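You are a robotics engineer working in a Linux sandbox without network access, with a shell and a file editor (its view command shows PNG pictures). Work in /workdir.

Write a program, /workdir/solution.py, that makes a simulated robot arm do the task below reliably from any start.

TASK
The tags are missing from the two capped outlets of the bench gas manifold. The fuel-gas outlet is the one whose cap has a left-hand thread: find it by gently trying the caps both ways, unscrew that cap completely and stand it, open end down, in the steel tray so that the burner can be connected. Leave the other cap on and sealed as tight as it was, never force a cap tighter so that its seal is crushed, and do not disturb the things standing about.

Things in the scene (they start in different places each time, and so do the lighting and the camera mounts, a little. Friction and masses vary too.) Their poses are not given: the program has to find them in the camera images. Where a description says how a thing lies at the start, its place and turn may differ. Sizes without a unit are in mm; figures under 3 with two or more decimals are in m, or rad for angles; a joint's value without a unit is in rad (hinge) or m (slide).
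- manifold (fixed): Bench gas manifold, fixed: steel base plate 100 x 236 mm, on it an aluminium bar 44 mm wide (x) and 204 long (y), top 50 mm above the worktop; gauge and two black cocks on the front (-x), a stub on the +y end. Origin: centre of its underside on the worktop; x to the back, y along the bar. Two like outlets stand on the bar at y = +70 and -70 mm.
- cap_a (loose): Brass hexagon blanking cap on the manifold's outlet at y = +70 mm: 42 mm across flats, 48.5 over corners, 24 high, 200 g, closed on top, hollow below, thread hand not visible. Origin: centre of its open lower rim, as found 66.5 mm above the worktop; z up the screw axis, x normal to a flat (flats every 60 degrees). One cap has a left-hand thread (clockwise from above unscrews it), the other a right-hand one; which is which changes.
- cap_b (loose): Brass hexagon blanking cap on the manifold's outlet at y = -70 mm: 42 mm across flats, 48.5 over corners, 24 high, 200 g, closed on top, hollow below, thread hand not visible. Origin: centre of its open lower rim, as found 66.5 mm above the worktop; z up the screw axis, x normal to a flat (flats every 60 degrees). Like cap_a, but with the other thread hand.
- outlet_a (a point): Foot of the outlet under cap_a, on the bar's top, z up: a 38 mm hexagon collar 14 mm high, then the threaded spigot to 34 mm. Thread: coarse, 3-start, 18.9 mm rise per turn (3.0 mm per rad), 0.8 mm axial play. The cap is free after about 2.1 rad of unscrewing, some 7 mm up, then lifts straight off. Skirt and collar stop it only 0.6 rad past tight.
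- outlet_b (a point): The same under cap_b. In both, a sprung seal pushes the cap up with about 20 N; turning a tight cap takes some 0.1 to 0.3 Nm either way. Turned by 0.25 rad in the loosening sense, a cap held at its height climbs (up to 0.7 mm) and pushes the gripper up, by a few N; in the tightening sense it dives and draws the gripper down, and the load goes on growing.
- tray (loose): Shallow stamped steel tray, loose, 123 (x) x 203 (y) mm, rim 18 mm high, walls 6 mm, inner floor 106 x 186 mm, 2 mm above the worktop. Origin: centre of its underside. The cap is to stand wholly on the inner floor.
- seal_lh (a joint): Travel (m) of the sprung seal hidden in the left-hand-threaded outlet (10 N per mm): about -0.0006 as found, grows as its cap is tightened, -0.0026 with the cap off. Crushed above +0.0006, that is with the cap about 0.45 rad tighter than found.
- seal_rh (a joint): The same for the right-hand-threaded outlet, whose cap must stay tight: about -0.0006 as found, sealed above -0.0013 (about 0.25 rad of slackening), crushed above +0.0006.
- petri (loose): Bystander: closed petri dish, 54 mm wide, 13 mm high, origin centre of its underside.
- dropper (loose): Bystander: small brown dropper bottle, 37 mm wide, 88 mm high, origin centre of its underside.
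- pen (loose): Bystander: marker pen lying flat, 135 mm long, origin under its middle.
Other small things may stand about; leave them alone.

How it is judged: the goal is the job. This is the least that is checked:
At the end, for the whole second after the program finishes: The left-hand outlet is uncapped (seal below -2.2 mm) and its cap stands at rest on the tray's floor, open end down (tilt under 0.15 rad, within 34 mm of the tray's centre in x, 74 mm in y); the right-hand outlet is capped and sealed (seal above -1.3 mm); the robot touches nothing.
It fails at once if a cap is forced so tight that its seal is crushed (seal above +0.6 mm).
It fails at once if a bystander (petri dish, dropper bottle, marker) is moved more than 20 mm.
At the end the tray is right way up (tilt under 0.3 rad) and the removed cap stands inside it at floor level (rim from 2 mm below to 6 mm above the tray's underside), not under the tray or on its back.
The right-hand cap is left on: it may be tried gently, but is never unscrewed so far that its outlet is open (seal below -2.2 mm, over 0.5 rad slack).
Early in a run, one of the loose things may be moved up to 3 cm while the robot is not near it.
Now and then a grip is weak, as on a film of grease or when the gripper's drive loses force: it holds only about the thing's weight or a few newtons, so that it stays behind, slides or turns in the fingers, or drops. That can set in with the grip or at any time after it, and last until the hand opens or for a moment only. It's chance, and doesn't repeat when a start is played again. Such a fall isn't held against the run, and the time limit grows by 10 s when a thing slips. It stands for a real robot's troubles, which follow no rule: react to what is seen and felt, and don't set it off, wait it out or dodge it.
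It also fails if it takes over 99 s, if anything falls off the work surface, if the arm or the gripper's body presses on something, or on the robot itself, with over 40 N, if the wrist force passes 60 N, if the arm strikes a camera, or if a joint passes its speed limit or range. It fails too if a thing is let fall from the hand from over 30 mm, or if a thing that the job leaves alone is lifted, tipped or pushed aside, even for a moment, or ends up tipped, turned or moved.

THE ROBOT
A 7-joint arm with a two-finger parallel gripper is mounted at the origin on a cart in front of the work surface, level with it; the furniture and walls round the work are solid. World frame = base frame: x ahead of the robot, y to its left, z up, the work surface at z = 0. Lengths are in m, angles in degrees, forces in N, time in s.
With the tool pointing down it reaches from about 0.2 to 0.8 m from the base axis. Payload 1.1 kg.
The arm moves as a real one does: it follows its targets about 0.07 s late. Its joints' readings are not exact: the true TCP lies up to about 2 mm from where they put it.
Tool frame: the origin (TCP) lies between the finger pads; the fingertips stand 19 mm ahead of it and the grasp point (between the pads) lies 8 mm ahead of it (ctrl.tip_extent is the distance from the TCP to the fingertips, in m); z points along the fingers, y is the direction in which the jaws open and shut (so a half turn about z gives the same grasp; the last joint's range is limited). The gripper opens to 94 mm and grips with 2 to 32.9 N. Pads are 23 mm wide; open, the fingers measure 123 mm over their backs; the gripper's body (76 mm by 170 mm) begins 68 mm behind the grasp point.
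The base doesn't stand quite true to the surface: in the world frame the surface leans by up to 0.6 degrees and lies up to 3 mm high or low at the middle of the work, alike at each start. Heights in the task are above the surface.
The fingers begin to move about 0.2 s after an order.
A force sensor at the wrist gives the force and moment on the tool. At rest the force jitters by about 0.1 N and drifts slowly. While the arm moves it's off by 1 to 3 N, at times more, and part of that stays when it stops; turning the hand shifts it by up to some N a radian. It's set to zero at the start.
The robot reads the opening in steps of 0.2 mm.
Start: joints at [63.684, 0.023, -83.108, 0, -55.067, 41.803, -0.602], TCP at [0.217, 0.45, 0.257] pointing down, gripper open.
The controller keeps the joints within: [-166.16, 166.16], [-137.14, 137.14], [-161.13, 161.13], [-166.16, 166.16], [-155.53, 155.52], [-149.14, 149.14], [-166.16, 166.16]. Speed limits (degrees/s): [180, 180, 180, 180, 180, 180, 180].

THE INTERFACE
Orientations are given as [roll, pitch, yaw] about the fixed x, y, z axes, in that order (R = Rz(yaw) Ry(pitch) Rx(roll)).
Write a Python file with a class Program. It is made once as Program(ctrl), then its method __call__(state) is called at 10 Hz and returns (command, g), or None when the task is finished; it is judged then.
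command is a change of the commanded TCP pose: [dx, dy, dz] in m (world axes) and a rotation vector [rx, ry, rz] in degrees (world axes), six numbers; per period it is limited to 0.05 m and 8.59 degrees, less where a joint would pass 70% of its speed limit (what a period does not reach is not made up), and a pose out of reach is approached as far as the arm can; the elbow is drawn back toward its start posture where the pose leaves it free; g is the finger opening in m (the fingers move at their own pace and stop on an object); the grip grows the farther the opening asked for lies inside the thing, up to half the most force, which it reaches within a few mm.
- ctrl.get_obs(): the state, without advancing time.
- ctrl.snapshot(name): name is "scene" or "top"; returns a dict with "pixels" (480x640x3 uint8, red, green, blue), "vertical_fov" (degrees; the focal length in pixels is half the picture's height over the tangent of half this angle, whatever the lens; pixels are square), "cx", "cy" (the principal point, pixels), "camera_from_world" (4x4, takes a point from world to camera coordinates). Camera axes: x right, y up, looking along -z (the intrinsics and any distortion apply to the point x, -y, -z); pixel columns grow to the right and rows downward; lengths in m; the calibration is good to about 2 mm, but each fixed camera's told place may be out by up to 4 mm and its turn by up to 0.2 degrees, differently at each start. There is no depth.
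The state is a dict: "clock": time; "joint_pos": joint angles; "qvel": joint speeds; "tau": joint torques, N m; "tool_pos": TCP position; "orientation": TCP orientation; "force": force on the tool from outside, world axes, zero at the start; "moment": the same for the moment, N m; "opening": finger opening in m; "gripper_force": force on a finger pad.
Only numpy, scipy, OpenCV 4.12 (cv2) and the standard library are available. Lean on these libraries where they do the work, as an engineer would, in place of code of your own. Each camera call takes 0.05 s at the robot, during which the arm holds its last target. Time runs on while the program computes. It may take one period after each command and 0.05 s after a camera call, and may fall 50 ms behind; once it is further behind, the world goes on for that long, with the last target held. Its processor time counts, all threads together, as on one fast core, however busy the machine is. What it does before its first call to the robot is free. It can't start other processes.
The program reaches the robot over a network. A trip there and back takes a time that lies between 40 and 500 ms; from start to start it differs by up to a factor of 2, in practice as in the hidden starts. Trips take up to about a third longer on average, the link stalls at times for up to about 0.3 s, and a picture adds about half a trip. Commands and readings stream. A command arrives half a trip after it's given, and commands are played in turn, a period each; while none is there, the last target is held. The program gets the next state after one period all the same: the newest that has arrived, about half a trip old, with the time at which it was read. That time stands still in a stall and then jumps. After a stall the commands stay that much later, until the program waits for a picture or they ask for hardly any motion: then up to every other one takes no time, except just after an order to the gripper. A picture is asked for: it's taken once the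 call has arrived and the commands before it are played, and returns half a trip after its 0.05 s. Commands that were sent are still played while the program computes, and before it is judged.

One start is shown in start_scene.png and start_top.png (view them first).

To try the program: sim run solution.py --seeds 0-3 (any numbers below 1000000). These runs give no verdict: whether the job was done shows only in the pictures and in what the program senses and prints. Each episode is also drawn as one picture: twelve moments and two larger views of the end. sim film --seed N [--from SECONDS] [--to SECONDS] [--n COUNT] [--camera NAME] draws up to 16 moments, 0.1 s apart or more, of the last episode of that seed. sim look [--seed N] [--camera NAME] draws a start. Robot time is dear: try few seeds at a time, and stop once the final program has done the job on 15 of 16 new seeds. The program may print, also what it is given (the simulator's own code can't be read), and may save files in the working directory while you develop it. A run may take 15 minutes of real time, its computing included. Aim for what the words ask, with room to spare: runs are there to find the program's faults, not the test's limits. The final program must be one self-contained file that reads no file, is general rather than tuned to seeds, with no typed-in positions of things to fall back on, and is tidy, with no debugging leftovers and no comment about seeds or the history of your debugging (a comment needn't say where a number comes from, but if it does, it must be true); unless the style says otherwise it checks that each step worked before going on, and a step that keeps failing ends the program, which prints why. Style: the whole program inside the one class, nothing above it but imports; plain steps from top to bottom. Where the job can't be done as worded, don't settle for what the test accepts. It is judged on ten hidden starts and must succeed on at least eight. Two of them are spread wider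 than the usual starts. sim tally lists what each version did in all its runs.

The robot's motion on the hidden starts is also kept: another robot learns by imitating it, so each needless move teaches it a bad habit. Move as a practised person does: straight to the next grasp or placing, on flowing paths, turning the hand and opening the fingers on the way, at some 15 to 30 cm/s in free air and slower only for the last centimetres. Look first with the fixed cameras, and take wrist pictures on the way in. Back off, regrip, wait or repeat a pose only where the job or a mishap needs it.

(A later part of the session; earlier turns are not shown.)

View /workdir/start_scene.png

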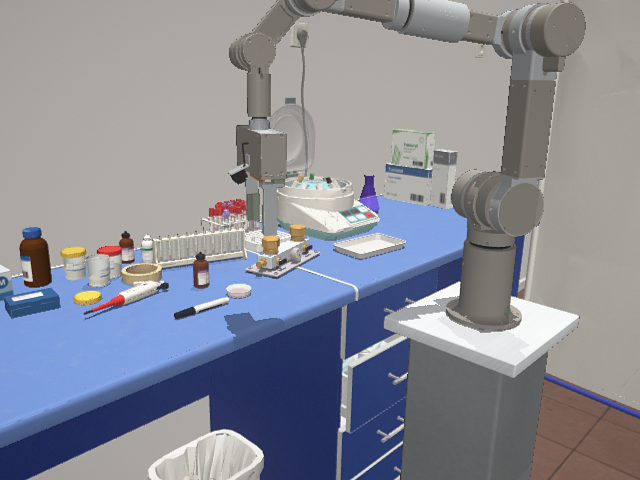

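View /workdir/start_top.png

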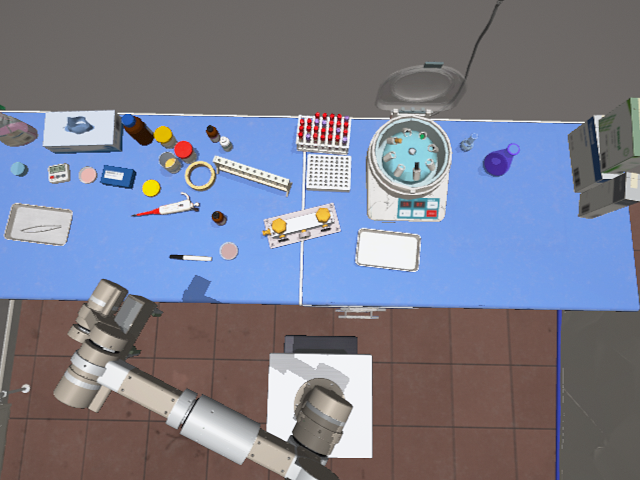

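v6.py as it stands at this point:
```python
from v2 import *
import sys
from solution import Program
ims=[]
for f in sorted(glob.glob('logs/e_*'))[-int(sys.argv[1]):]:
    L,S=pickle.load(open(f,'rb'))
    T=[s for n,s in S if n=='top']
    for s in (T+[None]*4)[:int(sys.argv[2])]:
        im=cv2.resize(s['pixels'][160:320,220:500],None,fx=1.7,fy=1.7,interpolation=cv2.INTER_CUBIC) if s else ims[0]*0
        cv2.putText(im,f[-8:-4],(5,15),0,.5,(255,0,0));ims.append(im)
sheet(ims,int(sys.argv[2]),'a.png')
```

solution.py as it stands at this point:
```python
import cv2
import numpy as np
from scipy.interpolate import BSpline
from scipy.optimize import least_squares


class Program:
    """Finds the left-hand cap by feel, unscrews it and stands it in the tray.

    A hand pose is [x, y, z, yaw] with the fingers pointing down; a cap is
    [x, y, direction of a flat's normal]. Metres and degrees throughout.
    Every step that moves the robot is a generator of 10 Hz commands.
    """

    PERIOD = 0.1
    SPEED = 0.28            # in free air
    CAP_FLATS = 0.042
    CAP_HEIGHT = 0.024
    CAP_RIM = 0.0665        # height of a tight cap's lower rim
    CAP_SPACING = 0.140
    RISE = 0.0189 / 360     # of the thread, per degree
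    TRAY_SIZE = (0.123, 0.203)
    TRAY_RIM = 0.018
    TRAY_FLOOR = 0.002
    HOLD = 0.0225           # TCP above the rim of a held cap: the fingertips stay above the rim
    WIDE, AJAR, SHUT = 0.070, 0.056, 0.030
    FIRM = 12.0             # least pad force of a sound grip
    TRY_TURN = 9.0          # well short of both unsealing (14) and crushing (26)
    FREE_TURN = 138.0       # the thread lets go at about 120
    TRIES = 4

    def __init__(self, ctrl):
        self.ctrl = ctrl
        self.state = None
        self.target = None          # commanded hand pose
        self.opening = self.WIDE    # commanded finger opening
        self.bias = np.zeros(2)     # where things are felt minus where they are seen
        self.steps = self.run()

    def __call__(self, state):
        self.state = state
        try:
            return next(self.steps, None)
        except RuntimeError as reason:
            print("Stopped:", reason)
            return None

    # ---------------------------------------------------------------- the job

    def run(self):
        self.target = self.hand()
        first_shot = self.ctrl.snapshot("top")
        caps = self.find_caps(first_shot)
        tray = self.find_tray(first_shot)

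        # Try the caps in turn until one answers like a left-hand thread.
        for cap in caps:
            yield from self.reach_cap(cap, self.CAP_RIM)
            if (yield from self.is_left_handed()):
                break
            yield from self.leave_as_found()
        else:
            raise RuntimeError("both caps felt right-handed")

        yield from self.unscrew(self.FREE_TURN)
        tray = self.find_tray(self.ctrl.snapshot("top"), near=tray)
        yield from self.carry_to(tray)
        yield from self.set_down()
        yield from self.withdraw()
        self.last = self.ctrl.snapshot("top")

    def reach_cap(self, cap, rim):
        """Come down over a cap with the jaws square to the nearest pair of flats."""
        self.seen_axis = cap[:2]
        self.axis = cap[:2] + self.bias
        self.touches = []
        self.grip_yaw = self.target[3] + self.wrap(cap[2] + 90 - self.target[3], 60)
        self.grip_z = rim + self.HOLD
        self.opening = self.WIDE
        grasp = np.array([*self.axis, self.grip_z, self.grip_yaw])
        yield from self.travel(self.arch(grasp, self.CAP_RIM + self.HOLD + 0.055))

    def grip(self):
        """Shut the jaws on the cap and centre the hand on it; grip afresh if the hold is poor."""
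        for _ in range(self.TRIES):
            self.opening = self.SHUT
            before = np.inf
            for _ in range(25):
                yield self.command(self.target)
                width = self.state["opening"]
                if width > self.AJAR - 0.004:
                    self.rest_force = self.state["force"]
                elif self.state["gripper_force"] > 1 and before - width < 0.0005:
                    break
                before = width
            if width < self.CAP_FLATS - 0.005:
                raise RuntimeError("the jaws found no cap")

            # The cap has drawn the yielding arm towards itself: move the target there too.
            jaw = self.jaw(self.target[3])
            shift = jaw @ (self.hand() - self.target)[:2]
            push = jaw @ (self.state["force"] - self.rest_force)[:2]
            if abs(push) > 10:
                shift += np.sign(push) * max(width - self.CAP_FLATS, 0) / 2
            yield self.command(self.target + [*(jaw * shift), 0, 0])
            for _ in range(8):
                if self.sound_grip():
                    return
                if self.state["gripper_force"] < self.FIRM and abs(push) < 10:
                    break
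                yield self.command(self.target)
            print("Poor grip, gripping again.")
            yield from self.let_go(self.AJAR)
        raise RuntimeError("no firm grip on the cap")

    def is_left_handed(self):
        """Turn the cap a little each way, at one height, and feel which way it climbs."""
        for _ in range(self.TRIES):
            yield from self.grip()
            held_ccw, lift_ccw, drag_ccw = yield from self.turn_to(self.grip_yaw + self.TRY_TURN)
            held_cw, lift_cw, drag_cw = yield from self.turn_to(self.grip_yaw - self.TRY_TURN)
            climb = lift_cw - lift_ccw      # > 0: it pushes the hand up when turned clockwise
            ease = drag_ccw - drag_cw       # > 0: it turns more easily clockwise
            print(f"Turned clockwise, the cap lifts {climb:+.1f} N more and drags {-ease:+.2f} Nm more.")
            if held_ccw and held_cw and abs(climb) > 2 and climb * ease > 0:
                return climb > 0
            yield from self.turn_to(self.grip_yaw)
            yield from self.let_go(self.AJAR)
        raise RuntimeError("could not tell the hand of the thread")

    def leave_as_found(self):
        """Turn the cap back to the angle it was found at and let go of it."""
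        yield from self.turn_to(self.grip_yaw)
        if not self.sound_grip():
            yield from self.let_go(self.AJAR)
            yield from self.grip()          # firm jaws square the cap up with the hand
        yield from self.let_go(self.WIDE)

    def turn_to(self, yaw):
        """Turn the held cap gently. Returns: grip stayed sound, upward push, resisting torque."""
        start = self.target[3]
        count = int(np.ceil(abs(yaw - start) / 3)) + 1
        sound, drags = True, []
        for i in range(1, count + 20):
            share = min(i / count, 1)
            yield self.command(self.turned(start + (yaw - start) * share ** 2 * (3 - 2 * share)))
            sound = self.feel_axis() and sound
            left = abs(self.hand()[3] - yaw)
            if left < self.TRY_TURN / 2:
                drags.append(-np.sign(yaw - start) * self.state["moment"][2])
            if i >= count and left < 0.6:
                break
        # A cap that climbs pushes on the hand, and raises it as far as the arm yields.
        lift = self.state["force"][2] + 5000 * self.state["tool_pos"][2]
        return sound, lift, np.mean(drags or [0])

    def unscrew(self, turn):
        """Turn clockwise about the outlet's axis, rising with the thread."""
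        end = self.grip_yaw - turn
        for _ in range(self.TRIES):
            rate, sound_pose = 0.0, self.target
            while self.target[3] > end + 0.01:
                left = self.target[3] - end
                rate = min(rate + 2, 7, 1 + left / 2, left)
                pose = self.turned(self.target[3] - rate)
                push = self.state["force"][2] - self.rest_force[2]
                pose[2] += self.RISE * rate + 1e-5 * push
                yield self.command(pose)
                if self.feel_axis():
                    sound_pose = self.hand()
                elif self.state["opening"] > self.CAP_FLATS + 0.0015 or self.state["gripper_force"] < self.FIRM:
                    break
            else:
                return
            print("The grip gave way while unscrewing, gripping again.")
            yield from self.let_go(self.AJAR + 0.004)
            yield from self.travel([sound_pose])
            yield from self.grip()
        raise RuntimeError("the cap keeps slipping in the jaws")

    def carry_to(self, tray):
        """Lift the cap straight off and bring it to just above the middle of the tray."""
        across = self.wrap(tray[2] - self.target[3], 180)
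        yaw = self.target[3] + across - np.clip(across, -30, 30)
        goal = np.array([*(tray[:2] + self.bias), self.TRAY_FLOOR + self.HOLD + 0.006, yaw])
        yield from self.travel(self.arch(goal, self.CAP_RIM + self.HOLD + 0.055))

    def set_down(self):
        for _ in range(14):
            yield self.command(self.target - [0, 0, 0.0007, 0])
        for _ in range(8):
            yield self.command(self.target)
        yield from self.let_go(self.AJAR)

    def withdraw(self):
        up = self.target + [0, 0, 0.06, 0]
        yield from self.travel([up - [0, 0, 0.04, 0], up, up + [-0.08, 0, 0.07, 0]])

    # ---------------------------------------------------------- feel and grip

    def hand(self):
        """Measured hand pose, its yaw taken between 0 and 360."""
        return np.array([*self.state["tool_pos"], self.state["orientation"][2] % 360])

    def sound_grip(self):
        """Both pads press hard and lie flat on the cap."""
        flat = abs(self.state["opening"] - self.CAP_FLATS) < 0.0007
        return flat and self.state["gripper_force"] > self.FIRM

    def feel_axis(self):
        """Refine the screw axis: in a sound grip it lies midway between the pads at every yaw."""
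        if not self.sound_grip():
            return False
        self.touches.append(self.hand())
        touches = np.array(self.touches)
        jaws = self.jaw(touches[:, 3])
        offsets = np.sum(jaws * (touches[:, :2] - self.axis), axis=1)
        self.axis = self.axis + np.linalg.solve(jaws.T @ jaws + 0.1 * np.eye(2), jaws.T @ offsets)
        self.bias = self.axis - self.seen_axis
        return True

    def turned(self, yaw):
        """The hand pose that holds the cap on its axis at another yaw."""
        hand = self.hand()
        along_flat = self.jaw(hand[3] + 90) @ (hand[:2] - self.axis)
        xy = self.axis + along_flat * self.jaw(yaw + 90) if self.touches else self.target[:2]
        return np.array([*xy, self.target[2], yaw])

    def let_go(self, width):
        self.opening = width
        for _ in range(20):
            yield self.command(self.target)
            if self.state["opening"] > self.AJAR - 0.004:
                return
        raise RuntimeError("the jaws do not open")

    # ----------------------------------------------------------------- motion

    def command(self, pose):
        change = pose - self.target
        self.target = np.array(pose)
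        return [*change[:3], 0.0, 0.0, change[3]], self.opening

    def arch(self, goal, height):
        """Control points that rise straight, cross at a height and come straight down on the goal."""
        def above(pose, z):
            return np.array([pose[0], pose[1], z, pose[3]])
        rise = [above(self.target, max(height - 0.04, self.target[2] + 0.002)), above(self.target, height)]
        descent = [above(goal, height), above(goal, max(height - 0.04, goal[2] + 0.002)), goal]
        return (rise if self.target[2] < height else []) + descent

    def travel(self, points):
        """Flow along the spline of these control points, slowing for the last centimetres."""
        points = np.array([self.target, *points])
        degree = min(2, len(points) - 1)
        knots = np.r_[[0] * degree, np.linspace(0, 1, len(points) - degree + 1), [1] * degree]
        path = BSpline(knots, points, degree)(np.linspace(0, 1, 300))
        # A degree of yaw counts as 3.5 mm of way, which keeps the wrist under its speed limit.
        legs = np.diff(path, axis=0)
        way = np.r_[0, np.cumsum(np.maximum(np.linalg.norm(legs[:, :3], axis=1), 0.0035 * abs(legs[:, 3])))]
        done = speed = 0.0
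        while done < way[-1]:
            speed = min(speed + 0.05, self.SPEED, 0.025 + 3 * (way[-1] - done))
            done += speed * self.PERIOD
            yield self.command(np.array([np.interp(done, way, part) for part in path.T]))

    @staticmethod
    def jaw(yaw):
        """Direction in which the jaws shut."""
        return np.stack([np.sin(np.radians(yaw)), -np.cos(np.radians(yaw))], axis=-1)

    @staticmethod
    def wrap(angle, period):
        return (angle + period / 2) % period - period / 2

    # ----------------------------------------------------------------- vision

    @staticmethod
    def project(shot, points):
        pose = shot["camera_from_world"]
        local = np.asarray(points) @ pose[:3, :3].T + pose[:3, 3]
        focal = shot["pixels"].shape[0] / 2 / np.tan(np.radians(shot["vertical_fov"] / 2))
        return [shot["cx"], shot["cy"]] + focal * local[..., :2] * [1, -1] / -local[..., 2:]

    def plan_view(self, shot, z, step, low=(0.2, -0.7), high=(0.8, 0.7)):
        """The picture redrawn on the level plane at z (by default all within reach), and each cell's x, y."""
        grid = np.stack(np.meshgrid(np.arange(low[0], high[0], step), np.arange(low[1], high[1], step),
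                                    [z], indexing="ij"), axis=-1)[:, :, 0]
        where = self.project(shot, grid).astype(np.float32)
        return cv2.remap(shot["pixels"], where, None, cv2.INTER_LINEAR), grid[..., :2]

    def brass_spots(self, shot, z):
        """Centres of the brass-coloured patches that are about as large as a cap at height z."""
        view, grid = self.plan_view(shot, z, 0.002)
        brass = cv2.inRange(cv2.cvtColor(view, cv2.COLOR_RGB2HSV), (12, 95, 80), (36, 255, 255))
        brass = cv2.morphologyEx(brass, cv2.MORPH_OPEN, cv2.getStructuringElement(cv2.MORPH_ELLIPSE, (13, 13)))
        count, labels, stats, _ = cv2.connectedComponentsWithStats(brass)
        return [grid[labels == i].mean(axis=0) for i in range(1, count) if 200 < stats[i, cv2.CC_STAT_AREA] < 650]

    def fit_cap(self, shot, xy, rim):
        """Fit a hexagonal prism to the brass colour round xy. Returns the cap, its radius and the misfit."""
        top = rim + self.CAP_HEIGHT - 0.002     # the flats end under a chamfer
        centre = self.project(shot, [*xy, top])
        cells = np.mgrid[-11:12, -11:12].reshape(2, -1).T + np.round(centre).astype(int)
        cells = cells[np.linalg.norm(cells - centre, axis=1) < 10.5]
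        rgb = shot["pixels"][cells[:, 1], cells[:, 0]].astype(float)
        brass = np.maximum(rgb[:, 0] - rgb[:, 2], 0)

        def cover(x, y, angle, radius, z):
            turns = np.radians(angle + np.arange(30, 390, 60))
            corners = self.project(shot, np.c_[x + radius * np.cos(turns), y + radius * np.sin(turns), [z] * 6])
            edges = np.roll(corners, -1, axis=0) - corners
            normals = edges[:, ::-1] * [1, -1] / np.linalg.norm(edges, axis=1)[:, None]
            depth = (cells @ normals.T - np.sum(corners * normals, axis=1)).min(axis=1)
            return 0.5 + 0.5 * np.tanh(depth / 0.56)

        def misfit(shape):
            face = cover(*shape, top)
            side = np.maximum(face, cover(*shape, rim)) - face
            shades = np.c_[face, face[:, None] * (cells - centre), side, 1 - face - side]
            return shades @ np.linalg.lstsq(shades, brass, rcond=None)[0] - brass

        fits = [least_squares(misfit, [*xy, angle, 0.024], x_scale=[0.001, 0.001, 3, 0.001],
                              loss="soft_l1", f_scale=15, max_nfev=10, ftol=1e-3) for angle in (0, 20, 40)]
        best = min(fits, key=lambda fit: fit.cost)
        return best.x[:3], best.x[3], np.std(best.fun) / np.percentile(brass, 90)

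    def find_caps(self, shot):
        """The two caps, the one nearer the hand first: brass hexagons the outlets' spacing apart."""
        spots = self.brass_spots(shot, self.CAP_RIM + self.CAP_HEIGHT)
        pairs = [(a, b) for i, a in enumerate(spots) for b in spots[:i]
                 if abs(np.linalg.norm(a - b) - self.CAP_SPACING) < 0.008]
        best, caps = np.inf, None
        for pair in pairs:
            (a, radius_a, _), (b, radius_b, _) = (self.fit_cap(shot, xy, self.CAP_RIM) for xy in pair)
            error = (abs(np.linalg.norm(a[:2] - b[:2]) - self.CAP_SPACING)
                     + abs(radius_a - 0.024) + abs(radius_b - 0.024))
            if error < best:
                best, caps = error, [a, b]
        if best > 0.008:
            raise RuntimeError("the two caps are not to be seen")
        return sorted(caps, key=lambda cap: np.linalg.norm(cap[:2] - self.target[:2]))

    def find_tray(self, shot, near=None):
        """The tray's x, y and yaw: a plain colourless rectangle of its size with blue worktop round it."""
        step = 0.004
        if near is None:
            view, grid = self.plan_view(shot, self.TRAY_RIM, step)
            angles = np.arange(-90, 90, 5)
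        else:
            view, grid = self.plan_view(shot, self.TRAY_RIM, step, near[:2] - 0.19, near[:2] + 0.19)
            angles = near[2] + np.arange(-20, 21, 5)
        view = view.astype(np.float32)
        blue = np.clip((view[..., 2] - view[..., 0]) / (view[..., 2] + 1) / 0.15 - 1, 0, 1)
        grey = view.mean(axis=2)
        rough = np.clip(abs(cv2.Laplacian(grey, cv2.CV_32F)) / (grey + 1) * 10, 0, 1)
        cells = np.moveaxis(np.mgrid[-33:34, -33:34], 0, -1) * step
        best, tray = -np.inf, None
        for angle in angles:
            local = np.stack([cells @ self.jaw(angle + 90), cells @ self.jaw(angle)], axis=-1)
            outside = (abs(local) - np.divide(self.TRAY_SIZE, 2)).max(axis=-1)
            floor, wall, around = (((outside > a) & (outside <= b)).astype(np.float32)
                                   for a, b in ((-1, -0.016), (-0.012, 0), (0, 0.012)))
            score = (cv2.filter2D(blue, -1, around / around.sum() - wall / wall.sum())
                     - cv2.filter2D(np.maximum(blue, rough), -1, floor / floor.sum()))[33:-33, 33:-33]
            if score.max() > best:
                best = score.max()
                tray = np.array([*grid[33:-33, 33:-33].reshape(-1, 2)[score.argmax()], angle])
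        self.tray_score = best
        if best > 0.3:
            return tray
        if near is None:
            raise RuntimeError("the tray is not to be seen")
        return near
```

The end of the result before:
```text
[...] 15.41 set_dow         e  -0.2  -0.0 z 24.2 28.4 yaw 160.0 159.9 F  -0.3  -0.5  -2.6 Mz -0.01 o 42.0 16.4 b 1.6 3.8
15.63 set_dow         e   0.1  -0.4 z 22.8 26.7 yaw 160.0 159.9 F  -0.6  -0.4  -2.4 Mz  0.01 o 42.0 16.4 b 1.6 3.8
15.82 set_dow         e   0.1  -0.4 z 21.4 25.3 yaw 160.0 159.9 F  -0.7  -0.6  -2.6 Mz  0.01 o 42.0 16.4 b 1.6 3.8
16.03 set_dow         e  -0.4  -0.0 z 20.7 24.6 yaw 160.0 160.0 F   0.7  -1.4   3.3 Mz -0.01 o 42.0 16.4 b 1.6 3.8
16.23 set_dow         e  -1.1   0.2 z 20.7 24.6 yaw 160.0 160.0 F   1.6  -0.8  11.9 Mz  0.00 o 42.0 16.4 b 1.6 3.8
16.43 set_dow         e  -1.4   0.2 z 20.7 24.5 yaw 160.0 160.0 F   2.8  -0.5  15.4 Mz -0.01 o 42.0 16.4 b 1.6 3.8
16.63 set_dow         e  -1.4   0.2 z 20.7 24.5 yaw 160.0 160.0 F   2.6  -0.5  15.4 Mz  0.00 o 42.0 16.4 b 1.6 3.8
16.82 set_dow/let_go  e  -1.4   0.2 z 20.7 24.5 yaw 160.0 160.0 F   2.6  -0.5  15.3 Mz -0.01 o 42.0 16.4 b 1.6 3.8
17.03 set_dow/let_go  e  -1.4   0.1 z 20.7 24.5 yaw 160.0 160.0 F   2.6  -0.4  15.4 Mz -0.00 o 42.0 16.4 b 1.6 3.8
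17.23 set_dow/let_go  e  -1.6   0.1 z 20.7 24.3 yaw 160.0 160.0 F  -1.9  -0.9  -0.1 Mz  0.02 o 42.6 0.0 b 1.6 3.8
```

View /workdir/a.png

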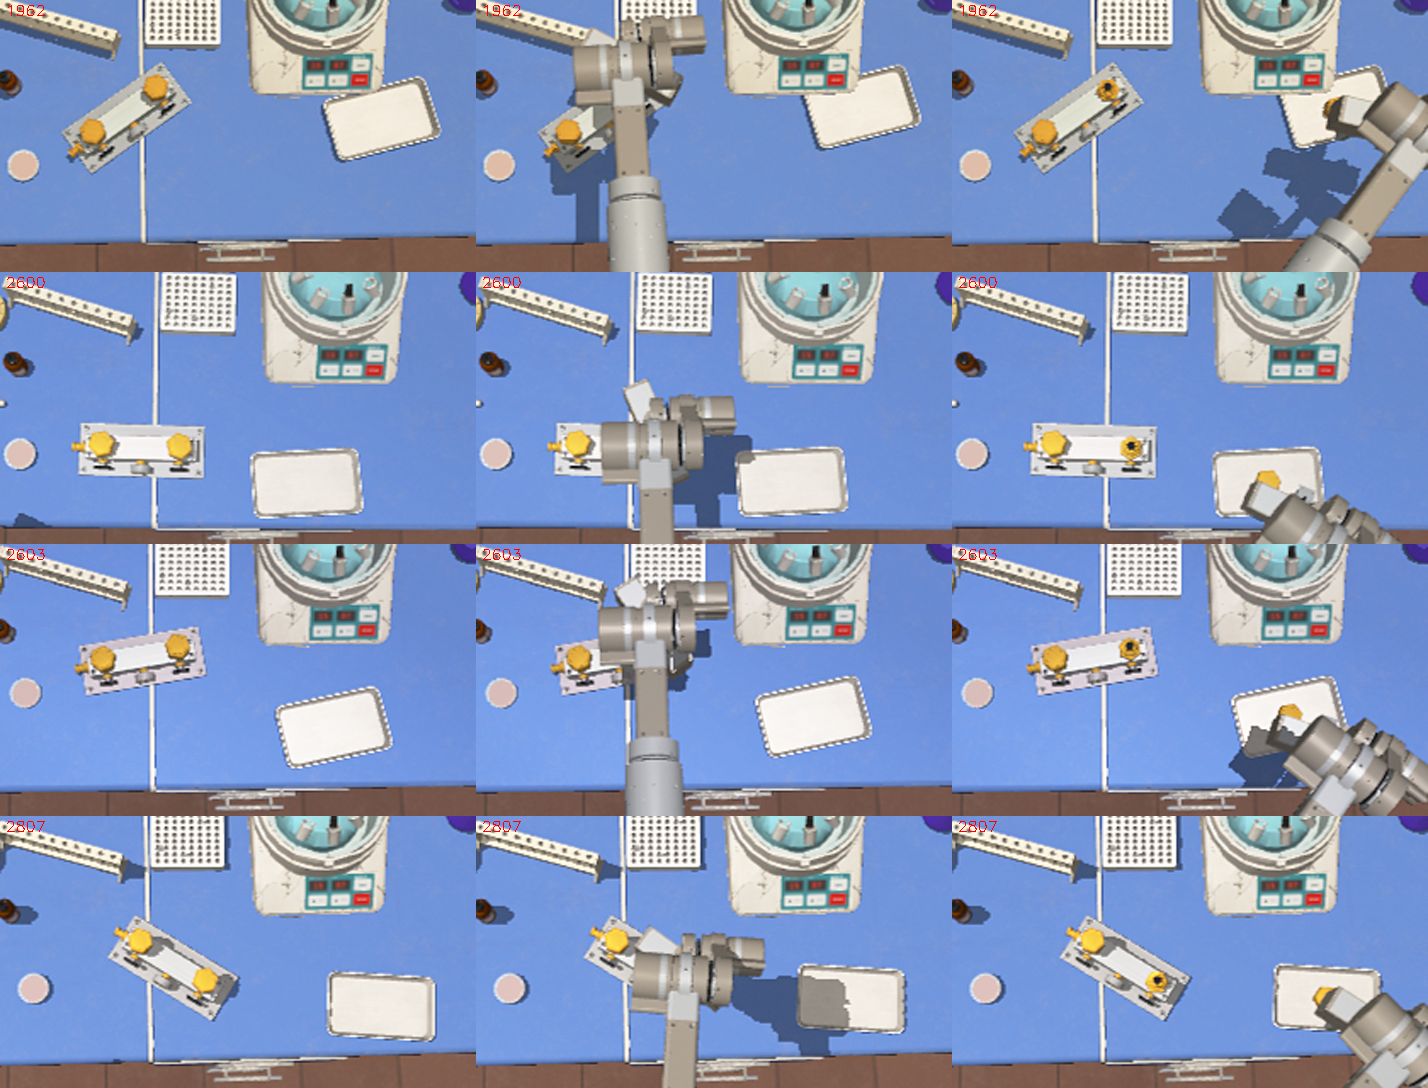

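```bash
cd /workdir; python3 - <<'E'
s=open('solution.py').read()
a=s.index('    def run(self):'); b=s.index('    # ---------------------------------------------------------- feel and grip')
s=s[:a]+'''    def run(self):
        # Look.
        self.target = np.array([*self.state["tool_pos"], self.state["orientation"][2] % 360])
        first_shot = self.ctrl.snapshot("top")
        caps = self.find_caps(first_shot)
        tray = self.find_tray(first_shot)

        # Try the caps in turn until one answers like a left-hand thread.
        for cap in caps:
            yield from self.reach(cap, self.CAP_RIM, self.unscrewing_yaw(cap, self.FREE_TURN))
            if (yield from self.is_left_handed()):
                break
            yield from self.leave_as_found()
        else:
            raise RuntimeError("both caps felt right-handed")
        outlet = cap

        # Unscrew it, and see where the tray lies by now.
        yield from self.unscrew(self.FREE_TURN)
        tray = self.find_tray(self.ctrl.snapshot("top"), near=tray)

        # Stand it in the tray and check; fetch it again if it was lost on the way.
        for _ in range(self.TRIES):
            if (yield from self.carry_to(tray)):
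                yield from self.set_down()
            cap, rim, tray = yield from self.look_for_cap(first_shot, caps, outlet, tray)
            if self.stands_in(tray, cap):
                print("Done: the left-hand cap stands in the tray.")
                return
            print("The cap is not in the tray, fetching it.")
            if rim > self.CAP_RIM:
                yield from self.reach(cap, rim, self.unscrewing_yaw(cap, self.EXTRA_TURN))
                yield from self.grip()
                yield from self.unscrew(self.EXTRA_TURN)
            else:
                yield from self.reach(cap, rim, self.roomiest_yaw(cap, caps, tray))
                yield from self.grip()
        raise RuntimeError("the cap keeps getting lost on the way to the tray")

    def reach(self, cap, rim, yaw):
        """Come down over a cap, opening the jaws on the way."""
        self.seen_axis, self.axis, self.touches = cap[:2], cap[:2] + self.bias, []
        self.grip_yaw = yaw
        self.opening = self.WIDE
        yield from self.travel(self.arch(np.array([*self.axis, rim + self.HOLD, yaw])))

    def grip(self):
        """Shut the jaws on the cap and centre the hand on it; grip afresh if the hold is poor."""
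        for _ in range(self.TRIES):
            self.opening = self.SHUT
            before = np.inf
            for _ in range(25):
                yield self.command(self.target)
                width = self.state["opening"]
                if width > self.CLEAR:
                    self.rest_force, self.rest_moment = self.state["force"], self.state["moment"]
                elif self.state["gripper_force"] > 1 and before - width < 0.0005:
                    break
                before = width
            if not self.holding():
                raise RuntimeError("the jaws found no cap")

            # The cap has drawn the yielding arm towards itself: move the target there too.
            jaw = self.jaw(self.target[3])
            shift = jaw @ (self.hand() - self.target)[:2]
            push = jaw @ (self.state["force"] - self.rest_force)[:2]
            one_sided = abs(push) > 10
            if one_sided:
                shift += np.sign(push) * max(width - self.CAP_FLATS, 0) / 2
            yield self.command(self.target + [*(jaw * shift), 0, 0])
            for _ in range(10 if one_sided else 3):
                if self.sound_grip():
                    return
                yield self.command(self.target)
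            print("Poor grip, gripping again.")
            yield from self.let_go(self.AJAR)
        raise RuntimeError("no firm grip on the cap")

    def is_left_handed(self):
        """Turn the cap a little each way, at one height, and feel which way it climbs."""
        for _ in range(self.TRIES):
            yield from self.grip()
            held_ccw, lift_ccw, drag_ccw = yield from self.turn_to(self.grip_yaw + self.TRY_TURN)
            held_cw, lift_cw, drag_cw = yield from self.turn_to(self.grip_yaw - self.TRY_TURN)
            climb = lift_cw - lift_ccw      # > 0: it pushes the hand up when turned clockwise
            ease = drag_ccw - drag_cw       # > 0: it turns more easily clockwise
            print(f"Clockwise against anticlockwise: lift {climb:+.1f} N, drag {-ease:+.2f} Nm.")
            if held_ccw and held_cw and climb * ease > 0 and abs(climb) > 2 and abs(ease) > 0.03:
                return climb > 0
            print("No clear answer, gripping again.")
            yield from self.turn_to(self.grip_yaw)
            yield from self.let_go(self.AJAR)
        raise RuntimeError("could not tell the hand of the thread")

    def leave_as_found(self):
        """Turn the cap back to the angle it was found at and let go of it."""
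        yield from self.turn_to(self.grip_yaw)
        if not self.sound_grip():
            print("The grip gave way while turning back, gripping again.")
            yield from self.let_go(self.AJAR)
            yield from self.grip()          # firm jaws square the cap up with the hand
        yield from self.let_go(self.WIDE)

    def turn_to(self, yaw):
        """Turn the held cap gently. Returns: grip stayed sound, upward push, resisting torque."""
        start = self.target[3]
        count = int(np.ceil(abs(yaw - start) / 3)) + 1
        sound, drags = True, []
        for i in range(1, count + 20):
            share = min(i / count, 1)
            yield self.command(self.turned(start + (yaw - start) * share ** 2 * (3 - 2 * share)))
            sound = self.feel_axis() and sound
            left = abs(self.hand()[3] - yaw)
            if left < self.TRY_TURN / 2:
                drags.append(np.sign(start - yaw) * (self.state["moment"] - self.rest_moment)[2])
            if i >= count and left < 0.6:
                break
        # A cap that climbs pushes on the hand, and raises it as far as the arm yields.
        lift = self.state["force"][2] + self.STIFFNESS * self.state["tool_pos"][2]
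        return sound, lift, np.mean(drags or [0])

    def unscrew(self, turn):
        """Turn clockwise about the outlet's axis, rising with the thread and leaning on it lightly."""
        end = self.grip_yaw - turn
        for _ in range(self.TRIES):
            rate, pushes, sound_pose = 0.0, [], self.target
            while self.target[3] > end + 0.01 and not self.slipping():
                left = self.target[3] - end
                rate = min(rate + 2, 7, 1 + left / 2, left)
                pushes.append((self.state["force"] - self.rest_force)[2])
                pose = self.turned(self.target[3] - rate)
                pose[2] += self.RISE * rate + 2.5e-5 * (pushes[-1] - self.LEAN)
                yield self.command(pose)
                if self.feel_axis():
                    sound_pose = self.hand()
            if not self.slipping():
                break
            print("The grip gave way while unscrewing, gripping again.")
            yield from self.let_go(self.AJAR)
            yield from self.travel([sound_pose])
            yield from self.grip()
        else:
            raise RuntimeError("the cap keeps slipping in the jaws")

        # Pads that could not bear the lean are sliding, and might drop the cap.
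        if len(pushes) > 15 and max(pushes[-8:]) < self.LEAN / 2:
            print("The pads slide on the cap, gripping again.")
            yield from self.let_go(self.AJAR)
            yield from self.travel([np.array([*self.target[:2], self.LOOSE_RIM + self.HOLD, end])])
            yield from self.grip()

    def carry_to(self, tray):
        """Lift the cap straight up and bring it to just above the tray's middle. False if it is lost."""
        askew = self.wrap(tray[2] - self.target[3], 180)
        yaw = self.target[3] + askew - np.clip(askew, -20, 20)      # jaws roughly along the tray
        goal = np.array([*(tray[:2] + self.bias), self.TRAY_FLOOR + self.HOLD + 0.003, yaw])
        for command in self.travel(self.arch(goal)):
            if not self.holding():
                print("The cap has slipped out of the jaws.")
                return False
            yield command
        return True

    def set_down(self):
        """Lower the cap until the tray is felt to bear it, and let go."""
        lowest = self.TRAY_FLOOR + self.HOLD - 0.008
        for _ in range(25):
            hand = self.hand()
            borne = (self.state["force"] - self.rest_force)[2] > 1.5 and hand[2] < lowest + 0.014
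            if borne or hand[2] < lowest + 0.001 or not self.holding():
                break
            yield self.command(np.array([*self.target[:2], max(self.target[2] - 0.001, lowest), self.target[3]]))
        self.target_height = None
        self.opening = self.AJAR
        yield self.command(np.array([*self.target[:2], min(hand[2], self.target[2] + 0.004), self.target[3]]))
        yield from self.let_go(self.AJAR)

    def look_for_cap(self, first_shot, caps, outlet, tray):
        """Draw the hand out of the top camera's view. Returns the removed cap, its rim's height and the tray."""
        aside = np.array([0, np.sign(tray[1] - outlet[1]) * 0.09, 0, 0])
        for _ in range(3):
            yield from self.travel(self.arch(self.at_height(self.target + aside, self.CRUISE)))
            shot = self.ctrl.snapshot("top")
            tray = self.find_tray(shot, near=tray)
            found = self.find_removed_cap(shot, first_shot, caps, outlet)
            if found:
                return (*found, tray)
        raise RuntimeError("the cap is not to be seen standing upright anywhere")

    def stands_in(self, tray, cap):
        """The cap is wholly on the tray's inner floor."""
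        return bool(np.all(abs(self.local(cap[:2], tray)) < [0.027, 0.067]))

    def unscrewing_yaw(self, cap, turn):
        """The yaw square to the cap's flats that needs least turning and leaves the wrist room for the turn."""
        neutral = 180 + np.degrees(np.arctan2(cap[1], cap[0]))
        yaw = np.clip(self.target[3], neutral - 100 + turn, neutral + 100)
        return yaw + self.wrap(cap[2] + 90 - yaw, 60)

    def roomiest_yaw(self, cap, caps, tray):
        """The yaw square to a fallen cap's flats that keeps the hand clearest of manifold and tray."""
        manifold = self.manifold(caps)
        outlets = np.array(caps)[:, :2]

        def room(yaw):
            fingers = cap[:2] + np.outer([-0.042, 0.042], self.jaw(yaw))
            return min(self.outside(fingers, manifold, self.MANIFOLD_SIZE).min(),
                       abs(self.outside(fingers, tray, self.TRAY_SIZE)).min(),
                       self.outside(outlets, [*cap[:2], yaw], self.BODY_SIZE).min() - 0.015, 0.025)

        nearest = self.unscrewing_yaw(cap, 0)
        return max((nearest, nearest + 60, nearest - 60), key=room)

'''+s[b:]
s=s.replace("        self.target_height = None\n","")
s=s.replace('''        """Measured hand pose, its yaw taken between 0 and 360."""
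        return np.array([*self.state["tool_pos"], self.state["orientation"][2] % 360])
''','''        """Measured hand pose."""
        yaw = self.target[3] + self.wrap(self.state["orientation"][2] - self.target[3], 360)
        return np.array([*self.state["tool_pos"], yaw])

    def holding(self):
        return self.state["opening"] > self.CAP_FLATS - 0.005

    def slipping(self):
        """The pads have lost their force, or the cap's corners are prising them apart."""
        return self.state["gripper_force"] < self.FIRM or self.state["opening"] > self.CAP_FLATS + 0.0015
''')
s=s.replace('self.state["opening"] > self.AJAR - 0.004','self.state["opening"] > self.CLEAR')
a=s.index('    def arch('); b=s.index('    def travel(')
s=s[:a]+'''    def arch(self, goal):
        """Control points that rise straight, cross above the caps and come straight down on the goal."""
        points = []
        if self.target[2] < self.CRUISE - 0.02:
            points += [self.target + [0, 0, 0.015, 0], self.at_height(self.target, self.CRUISE)]
        if goal[2] < self.CRUISE - 0.02:
            points += [self.at_height(goal, self.CRUISE), goal + [0, 0, 0.015, 0]]
        return points + [goal]

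'''+s[b:]
s=s.replace('''    @staticmethod
    def jaw(yaw):''','''    # --------------------------------------------------------------- geometry

    @staticmethod
    def at_height(pose, z):
        return np.array([pose[0], pose[1], z, pose[3]])

    def local(self, points, frame):
        """Points in the plane, in the axes of a frame [x, y, yaw]."""
        return (points - np.asarray(frame[:2])) @ np.array([self.jaw(frame[2] + 90), -self.jaw(frame[2])]).T

    def outside(self, points, frame, size):
        """How far points lie outside a rectangle centred on a frame; negative inside."""
        return (abs(self.local(points, frame)) - np.divide(size, 2)).max(axis=-1)

    @staticmethod
    def manifold(caps):
        across = caps[0] - caps[1]
        return np.array([*(caps[0][:2] + caps[1][:2]) / 2, np.degrees(np.arctan2(across[1], across[0])) - 90])

    @staticmethod
    def jaw(yaw):''')
s=s.replace('''            local = np.stack([cells @ self.jaw(angle + 90), cells @ self.jaw(angle)], axis=-1)
            outside = (abs(local) - np.divide(self.TRAY_SIZE, 2)).max(axis=-1)
''','''            outside = self.outside(cells, [0, 0, angle], self.TRAY_SIZE)
''')
s=s.replace("low=(0.2, -0.7), high=(0.8, 0.7)","low=(0.15, -0.75), high=(0.85, 0.75)")
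s=s.replace('''    def find_tray(''','''    def find_removed_cap(self, shot, first_shot, caps, outlet):
        """The cap and its rim's height: a brass patch that was not there at first, or else still on its outlet."""
        known = np.array(self.brass_spots(first_shot, self.CAP_HEIGHT))
        places = [(xy, 0.0) for xy in self.brass_spots(shot, self.CAP_HEIGHT)
                  if np.linalg.norm(known - xy, axis=1).min() > 0.02]
        for xy, rim in places + [(outlet[:2], self.LOOSE_RIM)]:
            cap, radius, misfit = self.fit_cap(shot, xy, rim)
            print("CAND", cap, rim, radius, misfit)
            if abs(radius - 0.024) < 0.002 and misfit < 0.22:
                return cap, rim
        return None

    def find_tray(''')
a=s.index('    TRAY_SIZE ='); b=s.index('    def __init__')
s=s[:a]+'''    LOOSE_RIM = 0.072       # height of the rim of a cap that rests unscrewed on its outlet
    MANIFOLD_SIZE = (0.100, 0.236)
    TRAY_SIZE = (0.123, 0.203)
    TRAY_RIM = 0.018
    TRAY_FLOOR = 0.002
    BODY_SIZE = (0.076, 0.170)
    HOLD = 0.0225           # TCP above the rim of a held cap: the fingertips stay above the rim
    CRUISE = 0.144          # TCP height at which a held cap passes well over the other one
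    WIDE, AJAR, SHUT = 0.070, 0.058, 0.030
    CLEAR = 0.052           # opening at which the pads are off the cap
    FIRM = 12.0             # least pad force of a sound grip, N
    LEAN = 9.0              # load kept on the thread while unscrewing, N
    STIFFNESS = 5000.0      # of the arm, vertically, N/m
    TRY_TURN = 9.0          # well short of both unsealing (14) and crushing (26)
    FREE_TURN = 138.0       # the thread lets go at about 120
    EXTRA_TURN = 60.0       # for a cap that stayed behind and may have run back onto its thread
    TRIES = 4

'''+s[b:]
open('solution.py','w').write(s)
E
cat > inj.txt <<'E'

Log = Program
class Program(Log):
    """dev only: opens the hand for a moment during the first carry"""
    n=0
    def __call__(s, st):
        r=super().__call__(st)
        if r is not None and s.log[-1]['tag'].startswith('carry') :
            if s.n==0:
                import os
                k=len(os.listdir('/workdir/ticket')); open('/workdir/ticket/%f'%time.time(),'w')
                s.when=WHEN[k%len(WHEN)]; print('inject at',s.when)
            s.n+=1
            if s.when<=s.n<s.when+(4 if s.when==1 else 2): return r[0],0.048
        return r
E
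mkdir -p ticket; cat solution.py wrap.txt > dev.py; sim run dev.py --seeds 4-7; python3 v6.py 4 3
```

View /workdir/a.png

```text
seed 4: ran (19.89 s, 0.25 s of it while the program computed)
  peaks (forces smoothed over 0.04 s; joint_speed as a share of its limit): {'wrist_N': 20.16, 'joint_speed': 0.48}
  printed:
    tray 0.0 [ 0.458 -0.382  0.   ]
    Clockwise against anticlockwise: lift -5.6 N, drag +0.11 Nm.
    Clockwise against anticlockwise: lift +10.9 N, drag -0.11 Nm.
    tray 12.9667 [ 0.476 -0.392  0.   ]
    tray 18.1917 [ 0.474 -0.39   0.   ]
    CAND [ 0.47604779 -0.39058508  9.57658908] 0.0 0.023573017863938686 0.05594876934592022
    Done: the left-hand cap stands in the tray.
    /workdir/logs/e_179921759952.pkl bias [ 6.6474083  -0.21356054]
seed 5: ran (14.07 s, 0.23 s of it while the program computed)
  peaks (forces smoothed over 0.04 s; joint_speed as a share of its limit): {'wrist_N': 18.9, 'joint_speed': 0.41}
  printed:
    tray 0.0 [ 0.454 -0.294  5.   ]
    Clockwise against anticlockwise: lift +14.9 N, drag -0.16 Nm.
    tray 7.1667 [ 0.428 -0.28   5.   ]
    tray 12.4083 [ 0.43  -0.282  5.   ]
    CAND [ 0.42451256 -0.27940811 53.7234853 ] 0.0 0.023219109898911024 0.040869350629770956
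    Done: the left-hand cap stands in the tray.
    /workdir/logs/e_179921758413.pkl bias [2.14813384 0.70811273]
seed 6: ran (14.87 s, 0.19 s of it while the program computed)
  peaks (forces smoothed over 0.04 s; joint_speed as a share of its limit): {'wrist_N': 23.88, 'joint_speed': 0.42}
  printed:
    tray 0.0 [ 0.43  -0.322  5.   ]
    Clockwise against anticlockwise: lift +15.4 N, drag -0.13 Nm.
    tray 7.7 [ 0.452 -0.324  5.   ]
    tray 13.1083 [ 0.454 -0.326 10.   ]
    CAND [ 0.45225316 -0.32647685 -5.2879261 ] 0.0 0.0232200710152961 0.031096624604520264
    Done: the left-hand cap stands in the tray.
    /workdir/logs/e_179921758314.pkl bias [0.10663476 0.68024815]
seed 7: ran (18.78 s, 0.23 s of it while the program computed)
  peaks (forces smoothed over 0.04 s; joint_speed as a share of its limit): {'wrist_N': 22.08, 'joint_speed': 0.48}
  printed:
    tray 0.0 [  0.418  -0.286 -15.   ]
    Clockwise against anticlockwise: lift -6.7 N, drag +0.15 Nm.
    Clockwise against anticlockwise: lift +13.0 N, drag -0.14 Nm.
    tray 12.075 [  0.404  -0.292 -15.   ]
    tray 17.1833 [  0.404  -0.292 -15.   ]
    CAND [ 0.40607242 -0.29238407 56.36651111] 0.0 0.023490517745855307 0.10066035866206034
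    Done: the left-hand cap stands in the tray.
    /workdir/logs/e_179921759942.pkl bias [ 0.53453513 -0.17698537]
seed 4 drawn, picture: /workdir/pics/film_26_4.png
seed 5 drawn, picture: /workdir/pics/film_26_5.png
seed 6 drawn, picture: /workdir/pics/film_26_6.png
seed 7 drawn, picture: /workdir/pics/film_26_7.png
4 run
```

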